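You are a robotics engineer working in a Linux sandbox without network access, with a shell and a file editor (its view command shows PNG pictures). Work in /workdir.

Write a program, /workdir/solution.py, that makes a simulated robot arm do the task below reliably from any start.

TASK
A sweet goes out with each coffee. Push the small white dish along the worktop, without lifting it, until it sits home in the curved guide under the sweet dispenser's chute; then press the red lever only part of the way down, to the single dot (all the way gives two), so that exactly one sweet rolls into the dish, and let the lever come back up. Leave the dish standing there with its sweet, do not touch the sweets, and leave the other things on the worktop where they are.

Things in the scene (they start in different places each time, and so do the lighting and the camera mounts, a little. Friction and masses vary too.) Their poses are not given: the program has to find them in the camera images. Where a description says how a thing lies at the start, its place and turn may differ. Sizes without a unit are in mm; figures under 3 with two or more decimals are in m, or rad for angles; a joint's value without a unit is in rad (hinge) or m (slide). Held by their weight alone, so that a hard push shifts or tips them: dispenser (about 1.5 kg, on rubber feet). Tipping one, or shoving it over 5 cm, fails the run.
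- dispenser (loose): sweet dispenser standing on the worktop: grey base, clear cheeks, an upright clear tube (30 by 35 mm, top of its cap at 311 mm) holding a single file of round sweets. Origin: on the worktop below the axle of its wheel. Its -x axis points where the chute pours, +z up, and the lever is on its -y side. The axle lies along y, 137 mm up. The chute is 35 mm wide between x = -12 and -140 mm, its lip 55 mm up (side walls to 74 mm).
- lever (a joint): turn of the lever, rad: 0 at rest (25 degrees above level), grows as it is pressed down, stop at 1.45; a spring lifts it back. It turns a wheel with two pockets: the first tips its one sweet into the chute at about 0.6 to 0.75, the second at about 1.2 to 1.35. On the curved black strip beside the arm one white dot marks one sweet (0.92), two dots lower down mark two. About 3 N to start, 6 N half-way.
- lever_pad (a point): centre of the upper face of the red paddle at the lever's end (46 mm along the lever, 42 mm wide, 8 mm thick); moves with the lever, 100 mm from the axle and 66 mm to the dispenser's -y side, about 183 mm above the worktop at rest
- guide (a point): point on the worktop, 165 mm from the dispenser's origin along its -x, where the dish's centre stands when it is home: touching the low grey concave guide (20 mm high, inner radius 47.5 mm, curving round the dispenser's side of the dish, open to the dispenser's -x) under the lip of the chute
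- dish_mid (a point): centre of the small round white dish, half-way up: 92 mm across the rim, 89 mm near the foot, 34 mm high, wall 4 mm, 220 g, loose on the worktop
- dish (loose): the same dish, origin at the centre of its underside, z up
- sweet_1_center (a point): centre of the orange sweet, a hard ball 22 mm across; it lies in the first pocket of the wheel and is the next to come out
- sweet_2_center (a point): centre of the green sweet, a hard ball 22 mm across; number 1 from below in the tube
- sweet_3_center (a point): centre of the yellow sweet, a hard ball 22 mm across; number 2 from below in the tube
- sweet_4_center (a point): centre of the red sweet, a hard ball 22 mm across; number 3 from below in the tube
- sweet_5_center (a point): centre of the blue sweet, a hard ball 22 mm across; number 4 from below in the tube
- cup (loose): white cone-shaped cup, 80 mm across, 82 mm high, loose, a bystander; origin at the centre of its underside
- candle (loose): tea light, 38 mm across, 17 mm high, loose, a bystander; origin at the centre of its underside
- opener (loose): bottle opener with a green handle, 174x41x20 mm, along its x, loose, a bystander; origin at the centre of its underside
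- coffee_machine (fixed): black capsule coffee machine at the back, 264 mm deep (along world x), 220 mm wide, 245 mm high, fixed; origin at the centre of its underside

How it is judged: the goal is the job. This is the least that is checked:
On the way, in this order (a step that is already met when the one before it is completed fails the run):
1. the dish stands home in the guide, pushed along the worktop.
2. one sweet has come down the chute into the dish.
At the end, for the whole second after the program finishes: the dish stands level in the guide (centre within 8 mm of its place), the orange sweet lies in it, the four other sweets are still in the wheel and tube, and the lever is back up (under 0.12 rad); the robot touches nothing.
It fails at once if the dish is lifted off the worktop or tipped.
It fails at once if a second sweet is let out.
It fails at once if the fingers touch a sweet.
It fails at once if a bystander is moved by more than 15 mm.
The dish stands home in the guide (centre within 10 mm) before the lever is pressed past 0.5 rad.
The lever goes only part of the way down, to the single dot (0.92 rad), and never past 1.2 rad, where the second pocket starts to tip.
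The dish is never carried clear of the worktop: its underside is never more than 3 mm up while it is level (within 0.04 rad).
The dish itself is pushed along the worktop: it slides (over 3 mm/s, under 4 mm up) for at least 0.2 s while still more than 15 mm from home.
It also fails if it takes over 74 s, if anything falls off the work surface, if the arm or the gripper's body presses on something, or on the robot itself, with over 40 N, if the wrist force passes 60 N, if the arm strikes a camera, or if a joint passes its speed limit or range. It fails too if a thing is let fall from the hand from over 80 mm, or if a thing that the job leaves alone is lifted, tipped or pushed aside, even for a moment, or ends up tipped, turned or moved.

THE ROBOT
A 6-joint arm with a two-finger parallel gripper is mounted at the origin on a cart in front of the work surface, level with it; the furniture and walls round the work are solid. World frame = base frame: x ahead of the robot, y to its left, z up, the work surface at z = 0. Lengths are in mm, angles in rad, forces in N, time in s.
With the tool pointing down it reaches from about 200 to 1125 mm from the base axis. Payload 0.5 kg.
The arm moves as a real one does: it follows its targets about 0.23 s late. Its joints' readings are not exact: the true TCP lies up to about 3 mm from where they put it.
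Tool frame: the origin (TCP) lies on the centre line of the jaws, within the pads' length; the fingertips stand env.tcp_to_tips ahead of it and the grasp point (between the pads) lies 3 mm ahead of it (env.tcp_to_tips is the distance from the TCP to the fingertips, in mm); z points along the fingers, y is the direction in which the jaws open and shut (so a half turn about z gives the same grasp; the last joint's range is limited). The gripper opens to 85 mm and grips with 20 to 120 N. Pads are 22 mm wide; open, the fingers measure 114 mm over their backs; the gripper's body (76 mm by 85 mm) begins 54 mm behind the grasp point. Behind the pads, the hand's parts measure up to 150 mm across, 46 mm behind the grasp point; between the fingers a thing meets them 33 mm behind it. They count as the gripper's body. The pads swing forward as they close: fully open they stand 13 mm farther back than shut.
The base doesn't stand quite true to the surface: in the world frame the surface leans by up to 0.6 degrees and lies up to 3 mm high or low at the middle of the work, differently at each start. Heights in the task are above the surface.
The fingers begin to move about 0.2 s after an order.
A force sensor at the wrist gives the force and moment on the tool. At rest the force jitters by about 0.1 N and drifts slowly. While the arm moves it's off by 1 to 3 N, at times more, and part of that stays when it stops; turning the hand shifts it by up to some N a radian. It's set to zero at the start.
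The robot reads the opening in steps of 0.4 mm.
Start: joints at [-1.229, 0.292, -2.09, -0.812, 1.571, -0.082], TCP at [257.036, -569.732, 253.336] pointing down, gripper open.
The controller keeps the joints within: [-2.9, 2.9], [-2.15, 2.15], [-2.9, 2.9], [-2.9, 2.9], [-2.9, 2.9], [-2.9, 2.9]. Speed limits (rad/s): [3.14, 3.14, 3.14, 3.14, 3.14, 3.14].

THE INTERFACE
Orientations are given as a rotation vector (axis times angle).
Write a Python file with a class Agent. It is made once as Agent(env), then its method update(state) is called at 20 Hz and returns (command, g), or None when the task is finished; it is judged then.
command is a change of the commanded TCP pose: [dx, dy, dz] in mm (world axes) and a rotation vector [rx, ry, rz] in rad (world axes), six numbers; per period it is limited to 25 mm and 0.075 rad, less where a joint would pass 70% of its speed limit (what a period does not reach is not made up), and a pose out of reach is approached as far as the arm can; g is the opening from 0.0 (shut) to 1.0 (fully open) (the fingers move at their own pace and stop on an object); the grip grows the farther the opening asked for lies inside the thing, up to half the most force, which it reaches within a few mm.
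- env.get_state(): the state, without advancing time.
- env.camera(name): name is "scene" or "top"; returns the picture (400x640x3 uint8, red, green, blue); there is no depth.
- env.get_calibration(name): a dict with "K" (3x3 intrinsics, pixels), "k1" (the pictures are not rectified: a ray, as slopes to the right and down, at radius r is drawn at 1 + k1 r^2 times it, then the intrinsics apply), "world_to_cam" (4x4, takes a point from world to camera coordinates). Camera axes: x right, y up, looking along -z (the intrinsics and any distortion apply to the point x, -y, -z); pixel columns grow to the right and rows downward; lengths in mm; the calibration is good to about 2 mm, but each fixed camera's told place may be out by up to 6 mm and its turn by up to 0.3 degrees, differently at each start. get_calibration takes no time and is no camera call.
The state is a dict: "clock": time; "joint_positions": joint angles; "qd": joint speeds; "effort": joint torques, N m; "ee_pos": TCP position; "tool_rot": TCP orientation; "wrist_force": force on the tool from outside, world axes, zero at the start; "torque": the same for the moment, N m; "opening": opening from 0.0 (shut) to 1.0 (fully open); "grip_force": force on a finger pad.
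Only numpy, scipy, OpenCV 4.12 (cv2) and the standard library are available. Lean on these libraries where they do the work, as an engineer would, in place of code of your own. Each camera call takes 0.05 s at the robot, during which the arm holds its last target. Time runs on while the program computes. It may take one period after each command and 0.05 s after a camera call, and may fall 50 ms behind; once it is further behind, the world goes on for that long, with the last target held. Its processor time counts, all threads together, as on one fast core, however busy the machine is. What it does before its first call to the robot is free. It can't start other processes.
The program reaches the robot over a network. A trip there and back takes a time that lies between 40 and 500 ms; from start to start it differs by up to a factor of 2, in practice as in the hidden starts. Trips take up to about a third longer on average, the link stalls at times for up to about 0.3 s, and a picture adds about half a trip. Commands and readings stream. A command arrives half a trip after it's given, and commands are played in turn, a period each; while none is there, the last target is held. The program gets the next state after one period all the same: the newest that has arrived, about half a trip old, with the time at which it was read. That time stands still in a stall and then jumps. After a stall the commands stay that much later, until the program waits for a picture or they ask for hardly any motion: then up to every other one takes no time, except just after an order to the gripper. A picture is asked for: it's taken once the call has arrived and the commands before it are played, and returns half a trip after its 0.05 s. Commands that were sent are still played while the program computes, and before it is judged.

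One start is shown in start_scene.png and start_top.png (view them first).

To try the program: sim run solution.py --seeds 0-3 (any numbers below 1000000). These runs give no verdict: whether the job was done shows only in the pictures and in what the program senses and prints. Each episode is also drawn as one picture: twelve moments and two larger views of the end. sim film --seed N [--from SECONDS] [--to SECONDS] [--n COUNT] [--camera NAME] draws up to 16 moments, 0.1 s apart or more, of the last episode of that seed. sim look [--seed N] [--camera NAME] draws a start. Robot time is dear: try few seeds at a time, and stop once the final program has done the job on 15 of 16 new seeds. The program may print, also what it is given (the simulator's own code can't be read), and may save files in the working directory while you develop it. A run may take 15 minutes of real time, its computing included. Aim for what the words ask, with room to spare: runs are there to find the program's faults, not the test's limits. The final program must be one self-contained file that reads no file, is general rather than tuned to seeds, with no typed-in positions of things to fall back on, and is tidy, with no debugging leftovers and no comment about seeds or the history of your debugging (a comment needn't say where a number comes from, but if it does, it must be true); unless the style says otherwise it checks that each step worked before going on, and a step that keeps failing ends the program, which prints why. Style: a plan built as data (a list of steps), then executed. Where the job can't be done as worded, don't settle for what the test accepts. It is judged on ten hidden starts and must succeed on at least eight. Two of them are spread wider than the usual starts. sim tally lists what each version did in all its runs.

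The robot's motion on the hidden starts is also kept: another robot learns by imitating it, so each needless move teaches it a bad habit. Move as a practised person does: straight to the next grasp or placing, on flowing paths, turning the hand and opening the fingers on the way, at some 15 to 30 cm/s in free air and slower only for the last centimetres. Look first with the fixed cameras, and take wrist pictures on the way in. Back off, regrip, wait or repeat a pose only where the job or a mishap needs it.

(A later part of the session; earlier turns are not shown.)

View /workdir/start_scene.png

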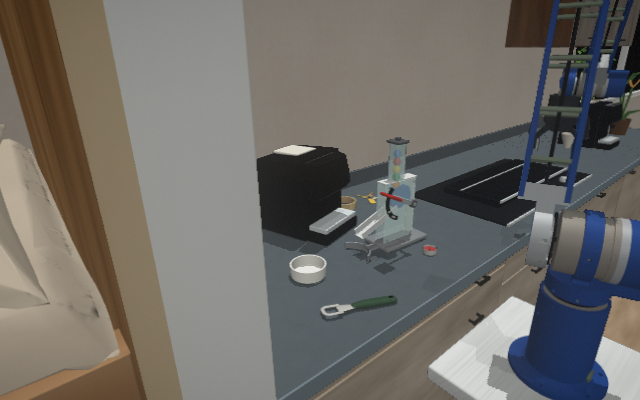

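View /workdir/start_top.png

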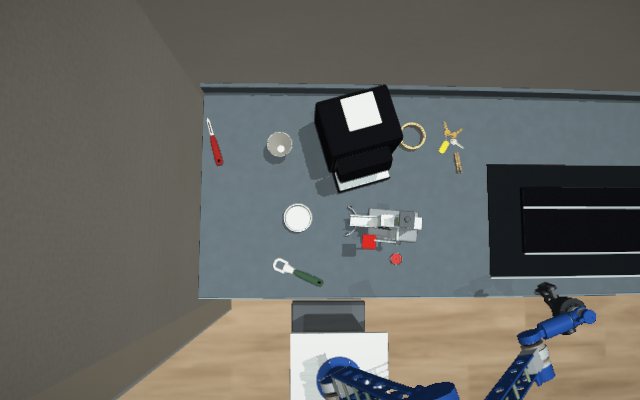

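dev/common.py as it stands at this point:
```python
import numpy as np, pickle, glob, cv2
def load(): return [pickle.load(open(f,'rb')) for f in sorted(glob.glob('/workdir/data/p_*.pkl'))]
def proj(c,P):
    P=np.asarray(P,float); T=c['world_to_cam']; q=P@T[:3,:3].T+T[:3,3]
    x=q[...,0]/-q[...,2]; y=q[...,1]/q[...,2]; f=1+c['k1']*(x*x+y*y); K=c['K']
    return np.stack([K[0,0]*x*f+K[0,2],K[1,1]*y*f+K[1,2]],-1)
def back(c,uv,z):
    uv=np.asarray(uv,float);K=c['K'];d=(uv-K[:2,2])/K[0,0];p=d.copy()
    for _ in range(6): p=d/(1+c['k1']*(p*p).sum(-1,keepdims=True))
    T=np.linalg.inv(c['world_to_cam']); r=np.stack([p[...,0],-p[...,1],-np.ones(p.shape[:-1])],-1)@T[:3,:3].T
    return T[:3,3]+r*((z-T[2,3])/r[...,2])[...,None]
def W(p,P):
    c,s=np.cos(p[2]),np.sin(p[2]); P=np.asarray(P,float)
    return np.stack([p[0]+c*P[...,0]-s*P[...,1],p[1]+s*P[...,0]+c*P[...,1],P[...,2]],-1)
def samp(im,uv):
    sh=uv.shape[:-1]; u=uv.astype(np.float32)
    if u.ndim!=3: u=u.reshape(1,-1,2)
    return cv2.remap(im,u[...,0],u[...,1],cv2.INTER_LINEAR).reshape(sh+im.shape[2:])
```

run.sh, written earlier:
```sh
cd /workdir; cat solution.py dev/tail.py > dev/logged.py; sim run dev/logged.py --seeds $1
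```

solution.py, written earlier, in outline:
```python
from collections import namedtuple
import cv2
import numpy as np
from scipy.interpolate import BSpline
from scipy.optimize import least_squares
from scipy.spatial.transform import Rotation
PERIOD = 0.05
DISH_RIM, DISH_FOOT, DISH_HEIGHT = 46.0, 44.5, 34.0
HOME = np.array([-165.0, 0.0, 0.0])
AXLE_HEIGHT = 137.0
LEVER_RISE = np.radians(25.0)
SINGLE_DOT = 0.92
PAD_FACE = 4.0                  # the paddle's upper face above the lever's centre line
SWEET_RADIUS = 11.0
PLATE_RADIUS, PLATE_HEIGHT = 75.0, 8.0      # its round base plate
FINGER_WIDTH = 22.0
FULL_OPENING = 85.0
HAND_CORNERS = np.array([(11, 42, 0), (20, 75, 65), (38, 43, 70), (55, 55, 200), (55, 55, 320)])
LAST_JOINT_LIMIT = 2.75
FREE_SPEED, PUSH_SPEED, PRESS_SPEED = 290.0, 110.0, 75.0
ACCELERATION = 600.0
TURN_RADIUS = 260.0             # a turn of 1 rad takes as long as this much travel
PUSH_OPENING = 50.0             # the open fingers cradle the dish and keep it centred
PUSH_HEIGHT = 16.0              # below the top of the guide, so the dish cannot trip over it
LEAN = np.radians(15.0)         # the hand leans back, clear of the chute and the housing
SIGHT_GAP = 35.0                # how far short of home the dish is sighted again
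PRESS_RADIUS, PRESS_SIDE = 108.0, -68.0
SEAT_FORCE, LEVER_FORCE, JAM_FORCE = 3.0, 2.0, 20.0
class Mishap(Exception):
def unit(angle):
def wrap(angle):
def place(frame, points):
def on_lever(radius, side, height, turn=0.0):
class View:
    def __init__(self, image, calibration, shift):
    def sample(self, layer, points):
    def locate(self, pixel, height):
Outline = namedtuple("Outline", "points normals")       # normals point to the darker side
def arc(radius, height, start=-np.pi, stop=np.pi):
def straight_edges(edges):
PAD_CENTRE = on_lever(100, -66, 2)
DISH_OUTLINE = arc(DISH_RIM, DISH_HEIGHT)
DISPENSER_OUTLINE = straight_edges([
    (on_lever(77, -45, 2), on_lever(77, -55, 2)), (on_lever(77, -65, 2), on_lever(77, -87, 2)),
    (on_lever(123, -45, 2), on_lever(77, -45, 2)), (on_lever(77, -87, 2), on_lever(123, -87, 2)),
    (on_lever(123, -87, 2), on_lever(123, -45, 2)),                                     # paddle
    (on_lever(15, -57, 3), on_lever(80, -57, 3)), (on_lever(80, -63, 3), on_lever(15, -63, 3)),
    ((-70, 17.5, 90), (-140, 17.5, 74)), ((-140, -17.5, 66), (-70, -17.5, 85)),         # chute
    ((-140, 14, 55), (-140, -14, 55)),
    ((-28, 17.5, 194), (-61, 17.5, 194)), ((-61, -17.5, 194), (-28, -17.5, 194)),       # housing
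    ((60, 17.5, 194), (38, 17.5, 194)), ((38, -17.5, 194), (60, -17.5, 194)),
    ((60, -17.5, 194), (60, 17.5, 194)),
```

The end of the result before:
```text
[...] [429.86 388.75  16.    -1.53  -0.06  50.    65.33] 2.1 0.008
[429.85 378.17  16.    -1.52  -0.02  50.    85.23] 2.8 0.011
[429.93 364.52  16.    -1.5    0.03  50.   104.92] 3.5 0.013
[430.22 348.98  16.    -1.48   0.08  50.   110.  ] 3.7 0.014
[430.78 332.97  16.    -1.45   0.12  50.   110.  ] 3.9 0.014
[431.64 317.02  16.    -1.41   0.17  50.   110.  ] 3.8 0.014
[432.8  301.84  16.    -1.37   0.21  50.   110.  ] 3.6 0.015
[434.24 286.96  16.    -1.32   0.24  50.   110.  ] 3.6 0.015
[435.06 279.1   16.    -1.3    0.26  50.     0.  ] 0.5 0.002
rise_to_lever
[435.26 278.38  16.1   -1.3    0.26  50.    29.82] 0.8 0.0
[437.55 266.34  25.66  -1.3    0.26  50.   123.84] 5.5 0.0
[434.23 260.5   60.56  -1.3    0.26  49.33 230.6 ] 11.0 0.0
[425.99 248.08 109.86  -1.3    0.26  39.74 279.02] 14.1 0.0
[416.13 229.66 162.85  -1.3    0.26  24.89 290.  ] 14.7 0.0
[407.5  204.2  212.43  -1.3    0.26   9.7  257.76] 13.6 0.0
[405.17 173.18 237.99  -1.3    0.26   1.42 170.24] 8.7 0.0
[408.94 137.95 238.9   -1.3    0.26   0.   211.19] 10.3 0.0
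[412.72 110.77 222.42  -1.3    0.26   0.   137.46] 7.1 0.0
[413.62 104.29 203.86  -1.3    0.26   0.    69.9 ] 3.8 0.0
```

```bash
cd /workdir; bash dev/run.sh 4; ls -t pics | head -3
```

```text
seed 4: ran (16.94 s, 0.38 s of it while the program computed)
  peaks (forces smoothed over 0.04 s; joint_speed as a share of its limit): {'wrist_N': 8.65, 'joint_speed': 0.32}
  printed:
    look 0.0
    reach_behind_dish 0.1
    push_towards_guide 4.68
    sight_dish 6.07
    sight [-200.     4.1    0. ] [-199.4    0.4    0. ]
    seat_dish 6.97
    home [-164.8    2.3    0. ] [-163.9   -0.6    0. ]
    rise_to_lever 8.62
    press_lever 10.62
    release_lever 12.88
    orange 289 [ 0.24805347 -0.38460365 -0.00214049]
    /workdir/data/r_1799217840_1350.pkl
seed 4 drawn, picture: /workdir/pics/film_25_4.png
1 run
film_25_4.png
z.png
z2.png
```

View /workdir/pics/film_25_4.png

```bash
cd /workdir/dev; cat > show.py <<'E'
import sys; sys.path.insert(0,'/workdir')
from common import *
import solution as S
np.set_printoptions(suppress=True,precision=1,linewidth=170,floatmode='fixed')
f=sorted(glob.glob('../data/r_*'))[-1] if len(sys.argv)<2 or sys.argv[1]=='-' else sys.argv[1]
r=pickle.load(open(f,'rb'));F=r['disp']
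loc=lambda p:S.place((0,0,-F[2]),p-np.r_[F[:2],0])
t0,t1=(map(float,sys.argv[2:4]) if len(sys.argv)>3 else (0,0))
for st,pose,tcp in r['log'][::2]:
    if t0<=st['clock']<t1:
        toe=st['ee_pos']+S.Rotation.from_rotvec(st['tool_rot']).apply(S.toe_in_tool(85*st['opening'],22))
        print('%.2f'%st['clock'],loc(pose[:3]),loc(toe),'F',S.place((0,0,-F[2]),st['wrist_force']),'op %.1f qd %.3f j6 %.2f'%(85*st['opening'],abs(st['qd']).max(),st['joint_positions'][5]))
o=[]
for n,im,st in r['pics']:
    u,v=proj(r['cal'][n],S.place(F,[-140,0,60 if n=='top' else 120])).astype(int)
    o.append(cv2.resize(im[v-80:v+80,u-80:u+80,::-1],None,fx=3,fy=3,interpolation=cv2.INTER_CUBIC))
while len(o)%4:o.append(o[0]*0)
cv2.imwrite('../pics/z.png',np.vstack([np.hstack(o[i:i+4]) for i in range(0,len(o),4)]))
E
python3 show.py - 3 16
```

View /workdir/pics/z.png

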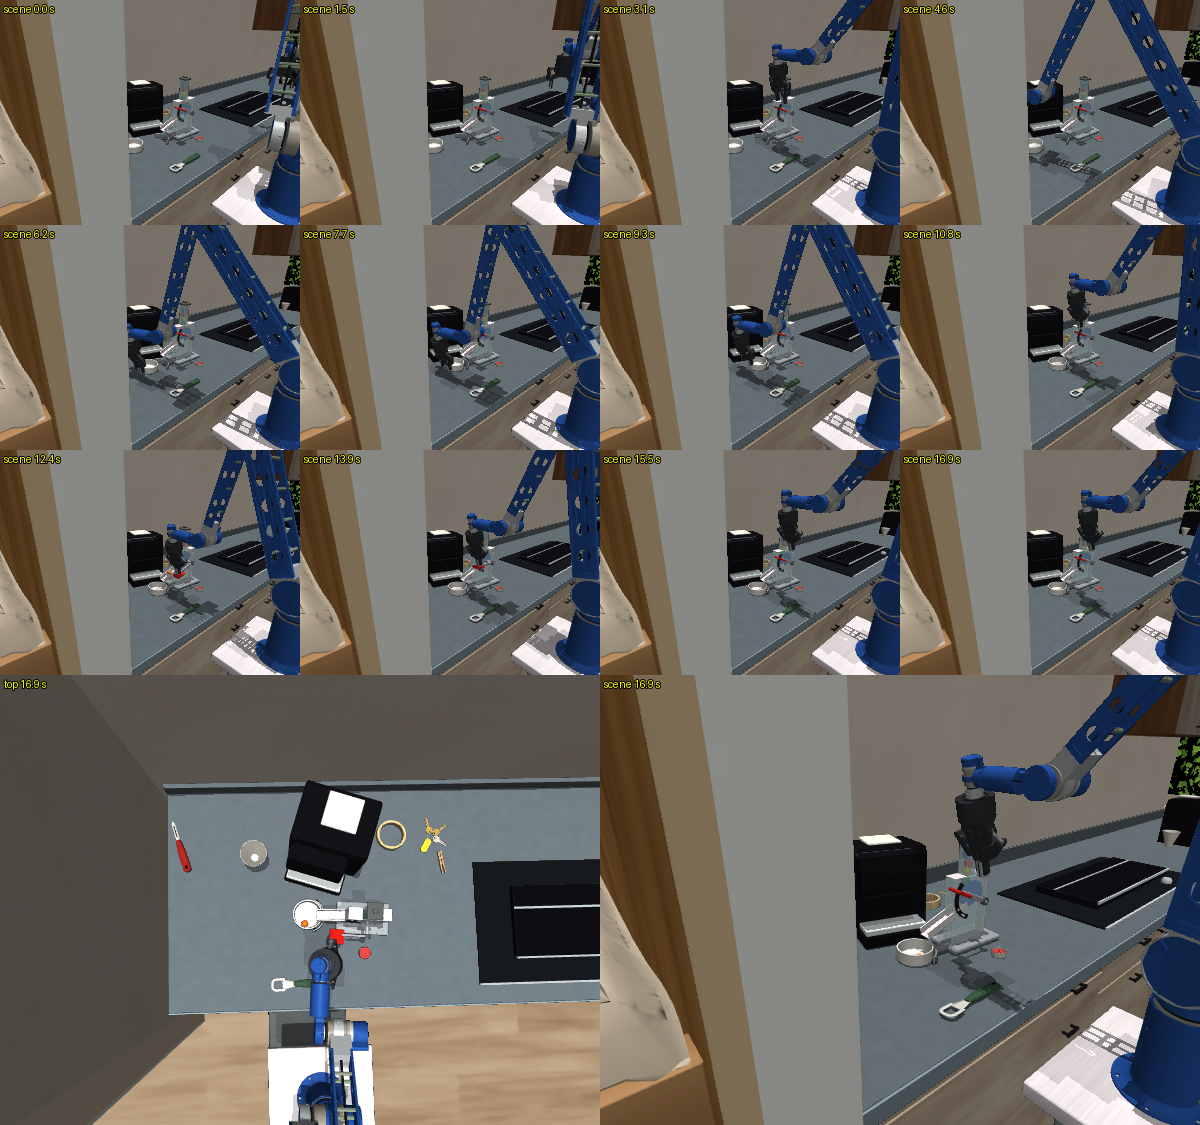

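```text
3.08 [-196.5  -56.0  199.1] [ -98.3 -104.7  230.9] F [-0.7  0.1 -0.2] op 50.6 qd 0.726 j6 1.77
3.18 [-220.5  -43.1  190.0] [-125.7  -92.4  224.9] F [-0.3  1.2  0.9] op 50.2 qd 0.630 j6 1.85
3.28 [-244.1  -30.4  180.4] [-150.5  -80.2  218.3] F [-1.0  0.7  0.5] op 50.2 qd 0.548 j6 1.91
3.38 [-267.1  -18.0  169.9] [-175.0  -67.5  210.8] F [-1.2  1.4  0.1] op 49.8 qd 0.487 j6 1.96
3.48 [-289.3   -6.1  158.5] [-199.1  -54.7  202.6] F [-1.2  0.7 -0.3] op 49.8 qd 0.438 j6 2.01
3.58 [-310.1    5.1  145.6] [-223.0  -41.8  193.7] F [-1.2  0.6  0.6] op 49.8 qd 0.440 j6 2.05
3.68 [-328.0   14.7  131.1] [-246.4  -29.2  184.0] F [-0.2 -0.1  0.1] op 49.8 qd 0.444 j6 2.09
3.78 [-339.4   20.9  116.8] [-269.1  -16.8  173.5] F [-0.9  0.5  0.2] op 49.8 qd 0.448 j6 2.12
3.88 [-344.0   23.4  103.8] [-290.8   -5.1  161.8] F [-0.6 -0.3 -0.9] op 49.8 qd 0.449 j6 2.15
3.97 [-344.3   23.5   89.5] [-307.1    3.6  151.0] F [-0.0  0.6 -0.5] op 49.8 qd 0.430 j6 2.17
3.97 [-344.3   23.5   71.4] [-307.1    3.6  151.0] F [-0.0  0.6 -0.5] op 49.8 qd 0.430 j6 2.17
4.17 [-344.3   23.5   55.6] [-333.0   16.3  123.2] F [ 0.3  0.0 -0.1] op 49.8 qd 0.300 j6 2.21
4.28 [-344.3   23.5   42.3] [-338.9   19.6  110.5] F [-0.5  0.4 -1.4] op 49.8 qd 0.189 j6 2.22
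4.38 [-344.3   23.5   31.1] [-341.4   22.0  102.5] F [-0.6  0.3  0.3] op 49.8 qd 0.214 j6 2.22
4.48 [-343.2   23.3   22.2] [-342.9   23.8   88.6] F [-0.4  0.1 -0.6] op 49.8 qd 0.282 j6 2.22
4.58 [-339.9   22.5   16.6] [-343.7   25.2   73.4] F [-1.3  0.2 -0.6] op 49.8 qd 0.292 j6 2.22
4.68 [-335.2   21.4   16.0] [-344.3   26.3   58.7] F [-0.2  0.9 -0.8] op 49.8 qd 0.272 j6 2.22
4.78 [-330.5   20.2   16.0] [-344.5   26.6   45.6] F [0.1 0.6 0.7] op 49.8 qd 0.239 j6 2.22
4.88 [-325.2   18.9   16.0] [-343.9   25.3   34.0] F [-0.8  0.6 -0.0] op 49.8 qd 0.207 j6 2.22
4.97 [-319.0   17.3   16.0] [-343.0   23.6   25.9] F [-0.5  0.1 -0.5] op 49.8 qd 0.165 j6 2.22
5.08 [-311.3   15.3   16.0] [-341.0   21.5   20.5] F [-1.7  0.2 -0.4] op 49.8 qd 0.123 j6 2.21
5.18 [-302.3   13.1   16.0] [-336.7   20.6   18.7] F [-0.8  0.5 -0.1] op 49.8 qd 0.109 j6 2.21
5.28 [-292.9   10.9   16.0] [-331.4   19.8   17.8] F [-1.4  0.2  1.1] op 49.8 qd 0.120 j6 2.19
5.38 [-283.7    8.8   16.0] [-325.6   18.6   16.8] F [-1.8 -0.3  0.6] op 49.8 qd 0.145 j6 2.18
5.47 [-274.7    6.9   16.0] [-318.3   17.0   15.5] F [-1.2  0.9  0.5] op 49.8 qd 0.188 j6 2.17
5.58 [-265.9    5.1   16.0] [-309.2   14.6   13.9] F [-2.0  0.9  1.1] op 49.8 qd 0.234 j6 2.14
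5.68 [-257.6    3.5   16.0] [-300.2   12.1   13.2] F [-1.5  0.6  1.0] op 49.8 qd 0.267 j6 2.12
5.78 [-249.6    2.1   16.0] [-291.0    9.8   13.8] F [-0.8  0.3 -0.4] op 49.8 qd 0.290 j6 2.09
5.88 [-242.2    0.8   16.0] [-282.0    8.2   14.8] F [-0.5 -0.4 -0.5] op 49.8 qd 0.311 j6 2.06
5.98 [-238.2    0.1   16.0] [-273.1    6.4   15.1] F [-0.6  0.6 -0.8] op 49.8 qd 0.332 j6 2.02
6.07 [-237.7    0.0   16.0] [-265.9    4.9   15.2] F [-0.7  0.7 -1.0] op 49.8 qd 0.349 j6 2.00
6.18 [-237.7    0.0   16.0] [-256.2    3.0   15.3] F [-0.7  0.2 -0.5] op 49.8 qd 0.365 j6 1.95
6.28 [-237.7    0.0   16.0] [-248.4    1.5   15.3] F [-0.4 -0.5 -0.5] op 49.8 qd 0.334 j6 1.92
6.38 [-237.7    0.0   16.0] [-242.3    0.3   15.3] F [-0.1  0.4 -0.6] op 49.8 qd 0.228 j6 1.89
6.48 [-237.7    0.0   16.0] [-239.0   -0.2   15.5] F [-0.7  0.0 -0.8] op 49.8 qd 0.123 j6 1.87
6.58 [-237.7    0.0   16.0] [-237.7   -0.1   16.0] F [-1.0  0.0 -0.5] op 49.8 qd 0.059 j6 1.86
6.67 [-237.7    0.0   16.0] [-237.3    0.2   16.8] F [-0.4  0.3 -0.3] op 49.8 qd 0.026 j6 1.86
7.03 [-234.9    0.0   16.0] [-237.1    0.4   17.3] F [-0.5  0.4 -0.4] op 49.8 qd 0.002 j6 1.86
7.12 [-230.1   -0.0   16.0] [-237.1    0.4   17.3] F [-0.5  0.6 -0.4] op 49.8 qd 0.001 j6 1.86
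7.23 [-225.3   -0.0   16.0] [-236.4    0.4   17.3] F [-0.9  0.6 -0.3] op 49.8 qd 0.029 j6 1.85
7.33 [-220.7   -0.0   16.0] [-234.0    0.5   17.4] F [-1.3  0.9 -0.2] op 49.8 qd 0.055 j6 1.85
7.43 [-216.3    0.0   16.0] [-230.1    0.5   17.3] F [-1.1  0.2 -0.5] op 49.8 qd 0.068 j6 1.84
7.53 [-212.5   -0.0   16.0] [-225.7    0.4   17.3] F [-1.1  0.3 -0.2] op 49.8 qd 0.075 j6 1.84
7.63 [-209.8    0.0   16.0] [-221.2    0.5   17.3] F [-1.0  0.1 -0.3] op 49.8 qd 0.074 j6 1.83
7.72 [-207.9    0.0   16.0] [-217.3    0.5   17.3] F [-1.1  0.6 -0.1] op 49.8 qd 0.068 j6 1.82
7.83 [-206.3    0.0   16.0] [-213.4    0.4   17.3] F [-1.1  0.8 -0.2] op 49.8 qd 0.055 j6 1.82
7.93 [-205.0   -0.0   16.0] [-210.5    0.4   17.3] F [-1.7  0.2  0.1] op 49.8 qd 0.044 j6 1.81
8.03 [-203.7    0.0   16.0] [-208.4    0.4   17.3] F [-1.5  0.2  0.1] op 49.8 qd 0.035 j6 1.81
8.13 [-202.6   -0.0   16.0] [-206.6   -0.0   17.2] F [-2.6 -1.1  0.3] op 49.8 qd 0.025 j6 1.80
8.23 [-201.5   -0.0   16.0] [-205.5   -0.3   17.2] F [-4.4 -2.1  1.7] op 50.2 qd 0.021 j6 1.80
8.33 [-200.5   -0.0   16.0] [-204.4   -0.5   17.1] F [-5.3 -3.3  2.5] op 50.2 qd 0.021 j6 1.80
8.43 [-199.7   -0.0   16.0] [-203.4   -0.6   17.2] F [-5.0 -3.2  2.3] op 50.2 qd 0.020 j6 1.80
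8.67 [-202.6   -0.0   16.4] [-201.4   -0.6   17.2] F [-6.6 -3.1  2.3] op 50.2 qd 0.011 j6 1.79
8.78 [-210.4   -0.4   19.8] [-201.2   -0.5   17.2] F [-6.9 -3.1  2.1] op 50.2 qd 0.001 j6 1.79
8.88 [-217.2   -1.4   28.4] [-201.3   -0.5   17.2] F [-6.7 -3.1  2.0] op 50.2 qd 0.001 j6 1.79
8.97 [-220.5   -3.3   43.6] [-201.5   -0.6   17.7] F [-3.2 -1.0 -1.1] op 50.2 qd 0.080 j6 1.79
9.07 [-219.6   -6.6   64.5] [-203.7   -2.3   20.3] F [ 0.1  0.3 -0.1] op 49.8 qd 0.201 j6 1.80
9.18 [-215.4  -11.8   88.3] [-208.9   -3.3   27.9] F [-0.6 -0.4 -0.1] op 49.8 qd 0.286 j6 1.81
9.27 [-209.3  -18.1  113.8] [-213.1   -3.8   40.2] F [ 0.0  0.9 -0.7] op 49.8 qd 0.370 j6 1.82
9.38 [-202.1  -25.2  139.9] [-214.8   -4.1   60.7] F [-0.8  0.6 -0.2] op 49.0 qd 0.496 j6 1.82
9.47 [-194.2  -32.6  166.2] [-214.1   -6.3   83.4] F [-1.1  1.4  0.6] op 45.2 qd 0.581 j6 1.82
9.57 [-184.4  -40.1  191.8] [-211.4  -12.0  107.5] F [-0.4  0.6  0.6] op 39.5 qd 0.634 j6 1.82
9.68 [-171.6  -47.5  214.5] [-206.0  -18.5  132.9] F [-0.2  0.6  0.5] op 32.2 qd 0.664 j6 1.81
9.78 [-157.4  -53.4  230.0] [-198.7  -25.5  158.8] F [-0.4  0.4  0.8] op 24.9 qd 0.665 j6 1.80
9.88 [-142.6  -57.7  238.5] [-189.4  -32.7  184.2] F [ 0.2 -0.4  0.9] op 16.9 qd 0.631 j6 1.78
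9.97 [-126.6  -60.9  241.2] [-177.8  -39.6  206.9] F [-0.1  0.2  1.1] op 9.6 qd 0.535 j6 1.76
10.07 [-107.8  -63.5  238.6] [-165.7  -45.3  223.3] F [-0.0 -0.1  0.5] op 4.6 qd 0.413 j6 1.74
10.17 [-91.6 -65.7 231.9] [-151.3  -50.5  235.2] F [-0.6  0.4  1.0] op 1.5 qd 0.277 j6 1.72
10.27 [-81.5 -67.1 222.0] [-135.1  -55.1  240.5] F [-0.8  0.2  0.4] op 0.0 qd 0.326 j6 1.68
10.37 [-76.7 -67.8 211.8] [-117.9  -59.3  240.1] F [-0.3  0.0 -0.1] op 0.0 qd 0.334 j6 1.65
10.47 [-75.2 -68.0 203.8] [-102.3  -61.9  237.2] F [0.2 0.6 0.1] op 0.0 qd 0.314 j6 1.62
10.57 [-74.9 -68.0 198.0] [-89.6 -63.7 232.0] F [0.1 0.2 0.0] op 0.0 qd 0.336 j6 1.59
10.68 [-75.4 -68.0 193.1] [-82.4 -64.9 224.0] F [-0.2  0.0  0.4] op 0.0 qd 0.306 j6 1.58
10.78 [-76.8 -68.0 187.9] [-78.4 -65.6 215.6] F [ 0.4  0.2 -0.4] op 0.0 qd 0.267 j6 1.57
10.88 [-79.1 -68.0 182.3] [-76.5 -66.3 207.0] F [-0.6 -0.0 -0.1] op 0.0 qd 0.210 j6 1.57
10.97 [-81.4 -68.0 175.7] [-75.9 -66.9 199.3] F [-0.8  0.7  0.2] op 0.0 qd 0.185 j6 1.56
11.07 [-83.4 -68.0 168.7] [-75.9 -67.1 193.1] F [-1.4 -1.0  3.2] op 0.0 qd 0.194 j6 1.56
11.18 [-84.9 -68.0 161.6] [-76.1 -66.5 186.9] F [-2.0 -0.4  4.4] op 0.0 qd 0.182 j6 1.57
11.28 [-86.0 -68.0 154.4] [-77.8 -66.5 180.3] F [-2.5 -0.5  4.7] op 0.0 qd 0.201 j6 1.57
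11.38 [-86.5 -68.0 147.1] [-80.1 -66.6 173.3] F [-2.9 -0.4  4.4] op -0.0 qd 0.207 j6 1.58
11.47 [-86.6 -68.0 139.8] [-82.0 -66.7 166.0] F [-1.0  1.6  3.6] op -0.0 qd 0.215 j6 1.58
11.57 [-86.1 -68.0 132.9] [-83.4 -66.8 158.8] F [0.2 1.5 3.2] op -0.0 qd 0.228 j6 1.58
11.67 [-85.4 -68.0 126.9] [-84.1 -66.9 152.2] F [0.7 2.2 4.0] op -0.0 qd 0.231 j6 1.58
11.78 [-84.6 -68.0 121.7] [-84.5 -66.9 144.4] F [1.8 2.0 4.3] op -0.0 qd 0.233 j6 1.59
11.88 [-83.6 -68.0 116.9] [-84.4 -67.0 137.6] F [3.9 1.5 5.4] op -0.0 qd 0.215 j6 1.59
11.97 [-82.3 -68.0 112.2] [-84.3 -67.2 131.3] F [3.4 2.2 5.4] op -0.0 qd 0.204 j6 1.59
12.07 [-80.9 -68.0 107.5] [-84.3 -67.4 125.7] F [3.2 1.6 5.7] op -0.0 qd 0.181 j6 1.59
12.18 [-79.4 -68.0 102.9] [-84.3 -67.5 120.6] F [2.9 0.7 6.5] op -0.0 qd 0.178 j6 1.58
12.28 [-78.5 -68.0 100.3] [-84.0 -67.5 115.8] F [3.1 0.7 7.2] op -0.0 qd 0.171 j6 1.58
12.38 [-78.5 -68.0 100.3] [-83.0 -67.5 111.1] F [2.8 0.4 8.2] op -0.0 qd 0.167 j6 1.58
12.47 [-78.5 -68.0 100.3] [-81.9 -67.5 106.9] F [3.4 0.3 7.9] op -0.0 qd 0.129 j6 1.58
12.57 [-78.5 -68.0 100.3] [-81.3 -67.6 104.0] F [0.7 0.4 7.5] op -0.0 qd 0.057 j6 1.57
12.68 [-78.5 -68.0 100.3] [-81.0 -67.6 102.6] F [1.4 0.4 7.9] op -0.0 qd 0.047 j6 1.57
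13.05 [-79.3 -68.0 103.0] [-81.1 -67.7 101.6] F [1.2 0.1 7.8] op -0.0 qd 0.001 j6 1.57
13.16 [-81.8 -68.0 111.1] [-81.1 -67.7 101.6] F [1.2 0.3 7.6] op -0.0 qd 0.002 j6 1.57
13.26 [-84.6 -68.0 123.2] [-81.1 -67.7 101.6] F [1.1 0.2 7.6] op -0.0 qd 0.001 j6 1.57
13.36 [-86.2 -68.0 135.8] [-81.2 -68.5 101.9] F [-1.3  5.8  5.9] op -0.0 qd 0.151 j6 1.57
13.46 [-86.2 -68.0 148.4] [-82.8 -70.3 105.8] F [-4.7  5.2  3.8] op 0.0 qd 0.306 j6 1.58
13.55 [-84.8 -68.0 160.9] [-84.7 -71.2 113.3] F [-4.3  4.3  3.4] op 0.0 qd 0.359 j6 1.58
13.65 [-82.0 -68.0 173.2] [-85.7 -73.0 123.0] F [-1.3  0.9  0.7] op 0.0 qd 0.416 j6 1.58
13.76 [-77.8 -68.0 185.1] [-86.0 -74.3 134.8] F [-2.4 -0.3  1.5] op 0.0 qd 0.390 j6 1.58
13.86 [-75.4 -68.0 198.1] [-86.1 -74.1 147.1] F [-4.9 -1.1  4.4] op -0.0 qd 0.387 j6 1.58
13.96 [-74.9 -68.0 208.9] [-85.4 -73.9 159.3] F [-1.4 -1.4  4.0] op -0.0 qd 0.377 j6 1.58
14.06 [-75.3 -70.7 216.2] [-83.0 -73.8 171.3] F [-1.0 -0.7  2.7] op -0.0 qd 0.387 j6 1.57
14.16 [-76.7 -80.6 224.2] [-80.1 -73.6 183.3] F [1.9 0.5 1.2] op -0.0 qd 0.356 j6 1.57
14.26 [-79.0 -97.2 232.0] [-78.8 -73.8 193.9] F [2.1 1.1 0.7] op 0.0 qd 0.298 j6 1.57
14.36 [ -81.6 -115.7  238.3] [-78.6 -76.8 203.6] F [-0.3  0.4 -0.2] op 0.0 qd 0.311 j6 1.57
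14.45 [ -83.5 -129.1  242.2] [-78.6 -80.7 215.1] F [0.5 1.2 0.8] op 0.0 qd 0.374 j6 1.57
14.56 [ -84.6 -137.2  244.3] [-78.6 -92.0 226.6] F [0.1 1.0 0.8] op 0.0 qd 0.416 j6 1.57
14.66 [ -85.0 -140.0  245.0] [ -79.5 -107.0  233.4] F [-0.4  0.5  0.4] op 0.0 qd 0.382 j6 1.57
14.76 [ -85.0 -140.0  245.0] [ -81.0 -120.2  238.3] F [0.1 0.1 0.4] op 0.0 qd 0.295 j6 1.58
14.86 [ -85.0 -140.0  245.0] [ -82.2 -129.7  241.7] F [-0.4 -0.0 -0.2] op 0.0 qd 0.202 j6 1.58
14.96 [ -85.0 -140.0  245.0] [ -83.1 -135.0  243.9] F [-0.0  0.1 -0.1] op 0.0 qd 0.107 j6 1.58
15.05 [ -85.0 -140.0  245.0] [ -83.6 -137.4  245.1] F [ 0.2  0.2 -0.1] op 0.0 qd 0.053 j6 1.58
15.15 [ -85.0 -140.0  245.0] [ -83.9 -138.5  245.7] F [ 0.0  0.3 -0.2] op 0.0 qd 0.024 j6 1.58
```

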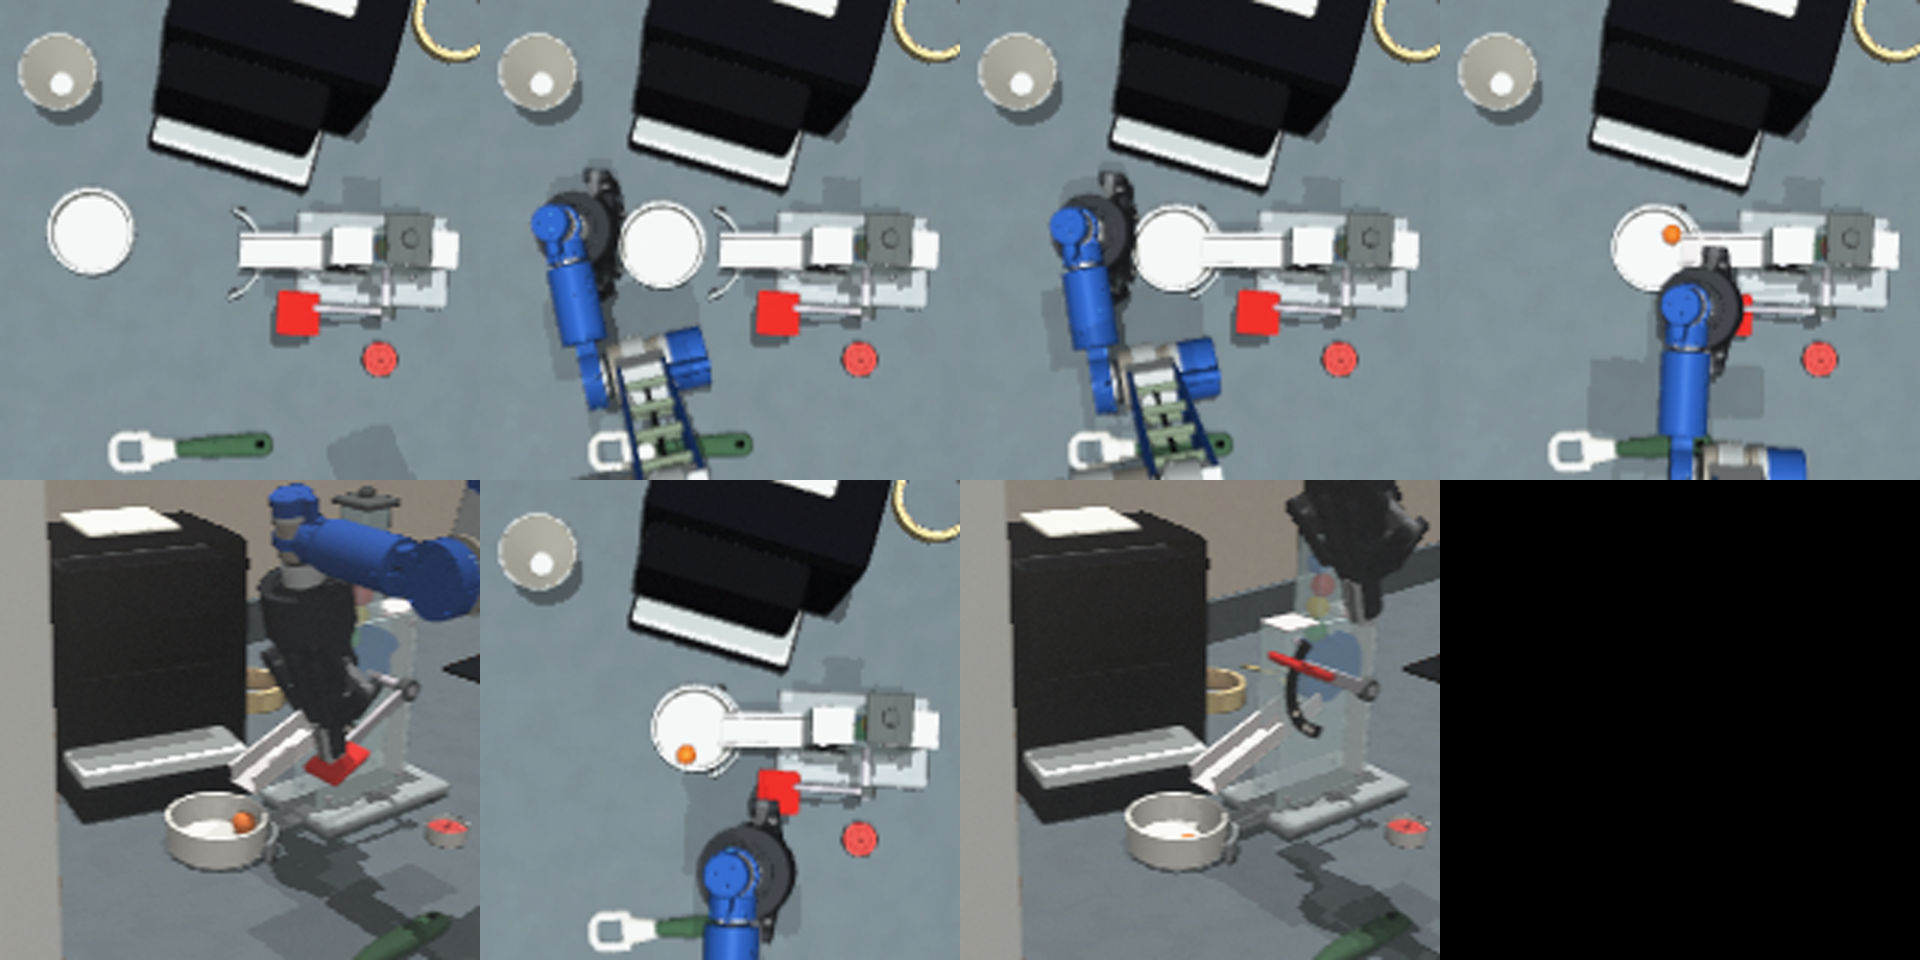

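```bash
cd /workdir/dev; cat > fk.py <<'E'
import sys; sys.path.insert(0,'/workdir')
from common import *
from scipy.spatial.transform import Rotation as R
from scipy.optimize import least_squares
def fk(q,p):
    d1,a1,l2,l3,off,l4,l6,e=p
    R1=R.from_euler('z',q[0]);R2=R1*R.from_euler('y',-q[1]);R3=R2*R.from_euler('y',-q[2]);R4=R3*R.from_euler('y',-q[3])
    sh=R1.apply([a1,0,d1]);el=sh+R2.apply([0,0,l2]);w=el+R3.apply([e,0,l3])
    return R1,R4,sh,el,w
if __name__=='__main__':
    r=pickle.load(open(sorted(glob.glob('../data/r_*'))[0],'rb'))
    S=[l[0] for l in r['log'][::3]]
    Q=np.array([s['joint_positions'] for s in S]);P=np.array([s['ee_pos'] for s in S]);Z=R.from_rotvec([s['tool_rot'] for s in S]).apply([0,0,1])
    print(np.c_[Q,Z][::12].round(2))
    for s2 in(1,-1):
     for s3 in (1,-1):
      for s4 in (1,-1):
        a2=s2*Q[:,1];a3=a2+s3*Q[:,2];a4=a3+s4*Q[:,3];rad=np.c_[np.cos(Q[:,0]),np.sin(Q[:,0]),0*a2];lat=np.c_[-rad[:,1],rad[:,0],0*a2];up=np.array([0,0,1.])
        cols=[0*rad+up,lat,Z]
        for a in(a2,a3,a4): cols+=[rad*np.sin(a)[:,None]+up*np.cos(a)[:,None],rad*np.cos(a)[:,None]-up*np.sin(a)[:,None]]
        A=np.stack([c.ravel() for c in cols],1);x=np.linalg.lstsq(A,P.ravel(),rcond=None)[0];print(s2,s3,s4,x.round(1),np.abs(A@x-P.ravel()).max().round(2))
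E
python3 fk.py; cd ..; sim film --seed 4 --from 13.1 --to 13.7 --n 6
```

```text
[[-1.23  0.29 -2.09 -0.81  1.57 -0.08 -0.    0.   -1.  ]
 [-0.7  -0.03 -2.48 -0.94  1.49  0.92 -0.   -0.1  -1.  ]
 [ 0.29  0.42 -2.14 -0.85  1.36  2.17 -0.07 -0.23 -0.97]
 [ 0.27  0.69 -2.17 -1.16  1.34  2.09 -0.07 -0.26 -0.96]
 [ 0.15  0.68 -2.28 -1.33  1.31  1.82 -0.02 -0.26 -0.97]
 [ 0.14  0.33 -2.31 -1.02  1.31  1.8  -0.01 -0.26 -0.97]
 [-0.07  0.27 -2.45 -1.15  1.31  1.58 -0.02 -0.26 -0.96]
 [-0.07  0.36 -2.47 -1.24  1.31  1.58 -0.04 -0.26 -0.97]]
1 1 1 [ 259.9   51.3  190.6   -2.3  963.5  275.7  623.    19.5 -135.1] 16.46
1 1 -1 [255.9  50.6 187.3   3.  961.9  59.2 462.8 121.8 -62.6] 16.97
1 -1 1 [241.9  51.1 189.5 557.4   0.  458.9  -0.  146.6  -0. ] 0.0
1 -1 -1 [ 217.5   50.9  188.7  547.2    4.7  537.5 -279.7  104.2  103.9] 4.89
-1 1 1 [  195.4    23.     54.2  -234.5  -653.3 -1366.5 -1555.   -498.8   860. ] 148.29
-1 1 -1 [ 487.9   37.4  123.7 -201.1 -639.3 -306.2  103.2 -995.1 -167.8] 137.99
-1 -1 1 [ 707.4   44.1  156.  -931.4 1296.7   21.8  362.6 -513.3 -877.7] 131.62
-1 -1 -1 [  784.6    52.3   195.5  -991.1  1287.2 -2005.1   399.5   471.5  -913.1] 120.85
picture: /workdir/pics/part_0_4.png
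```

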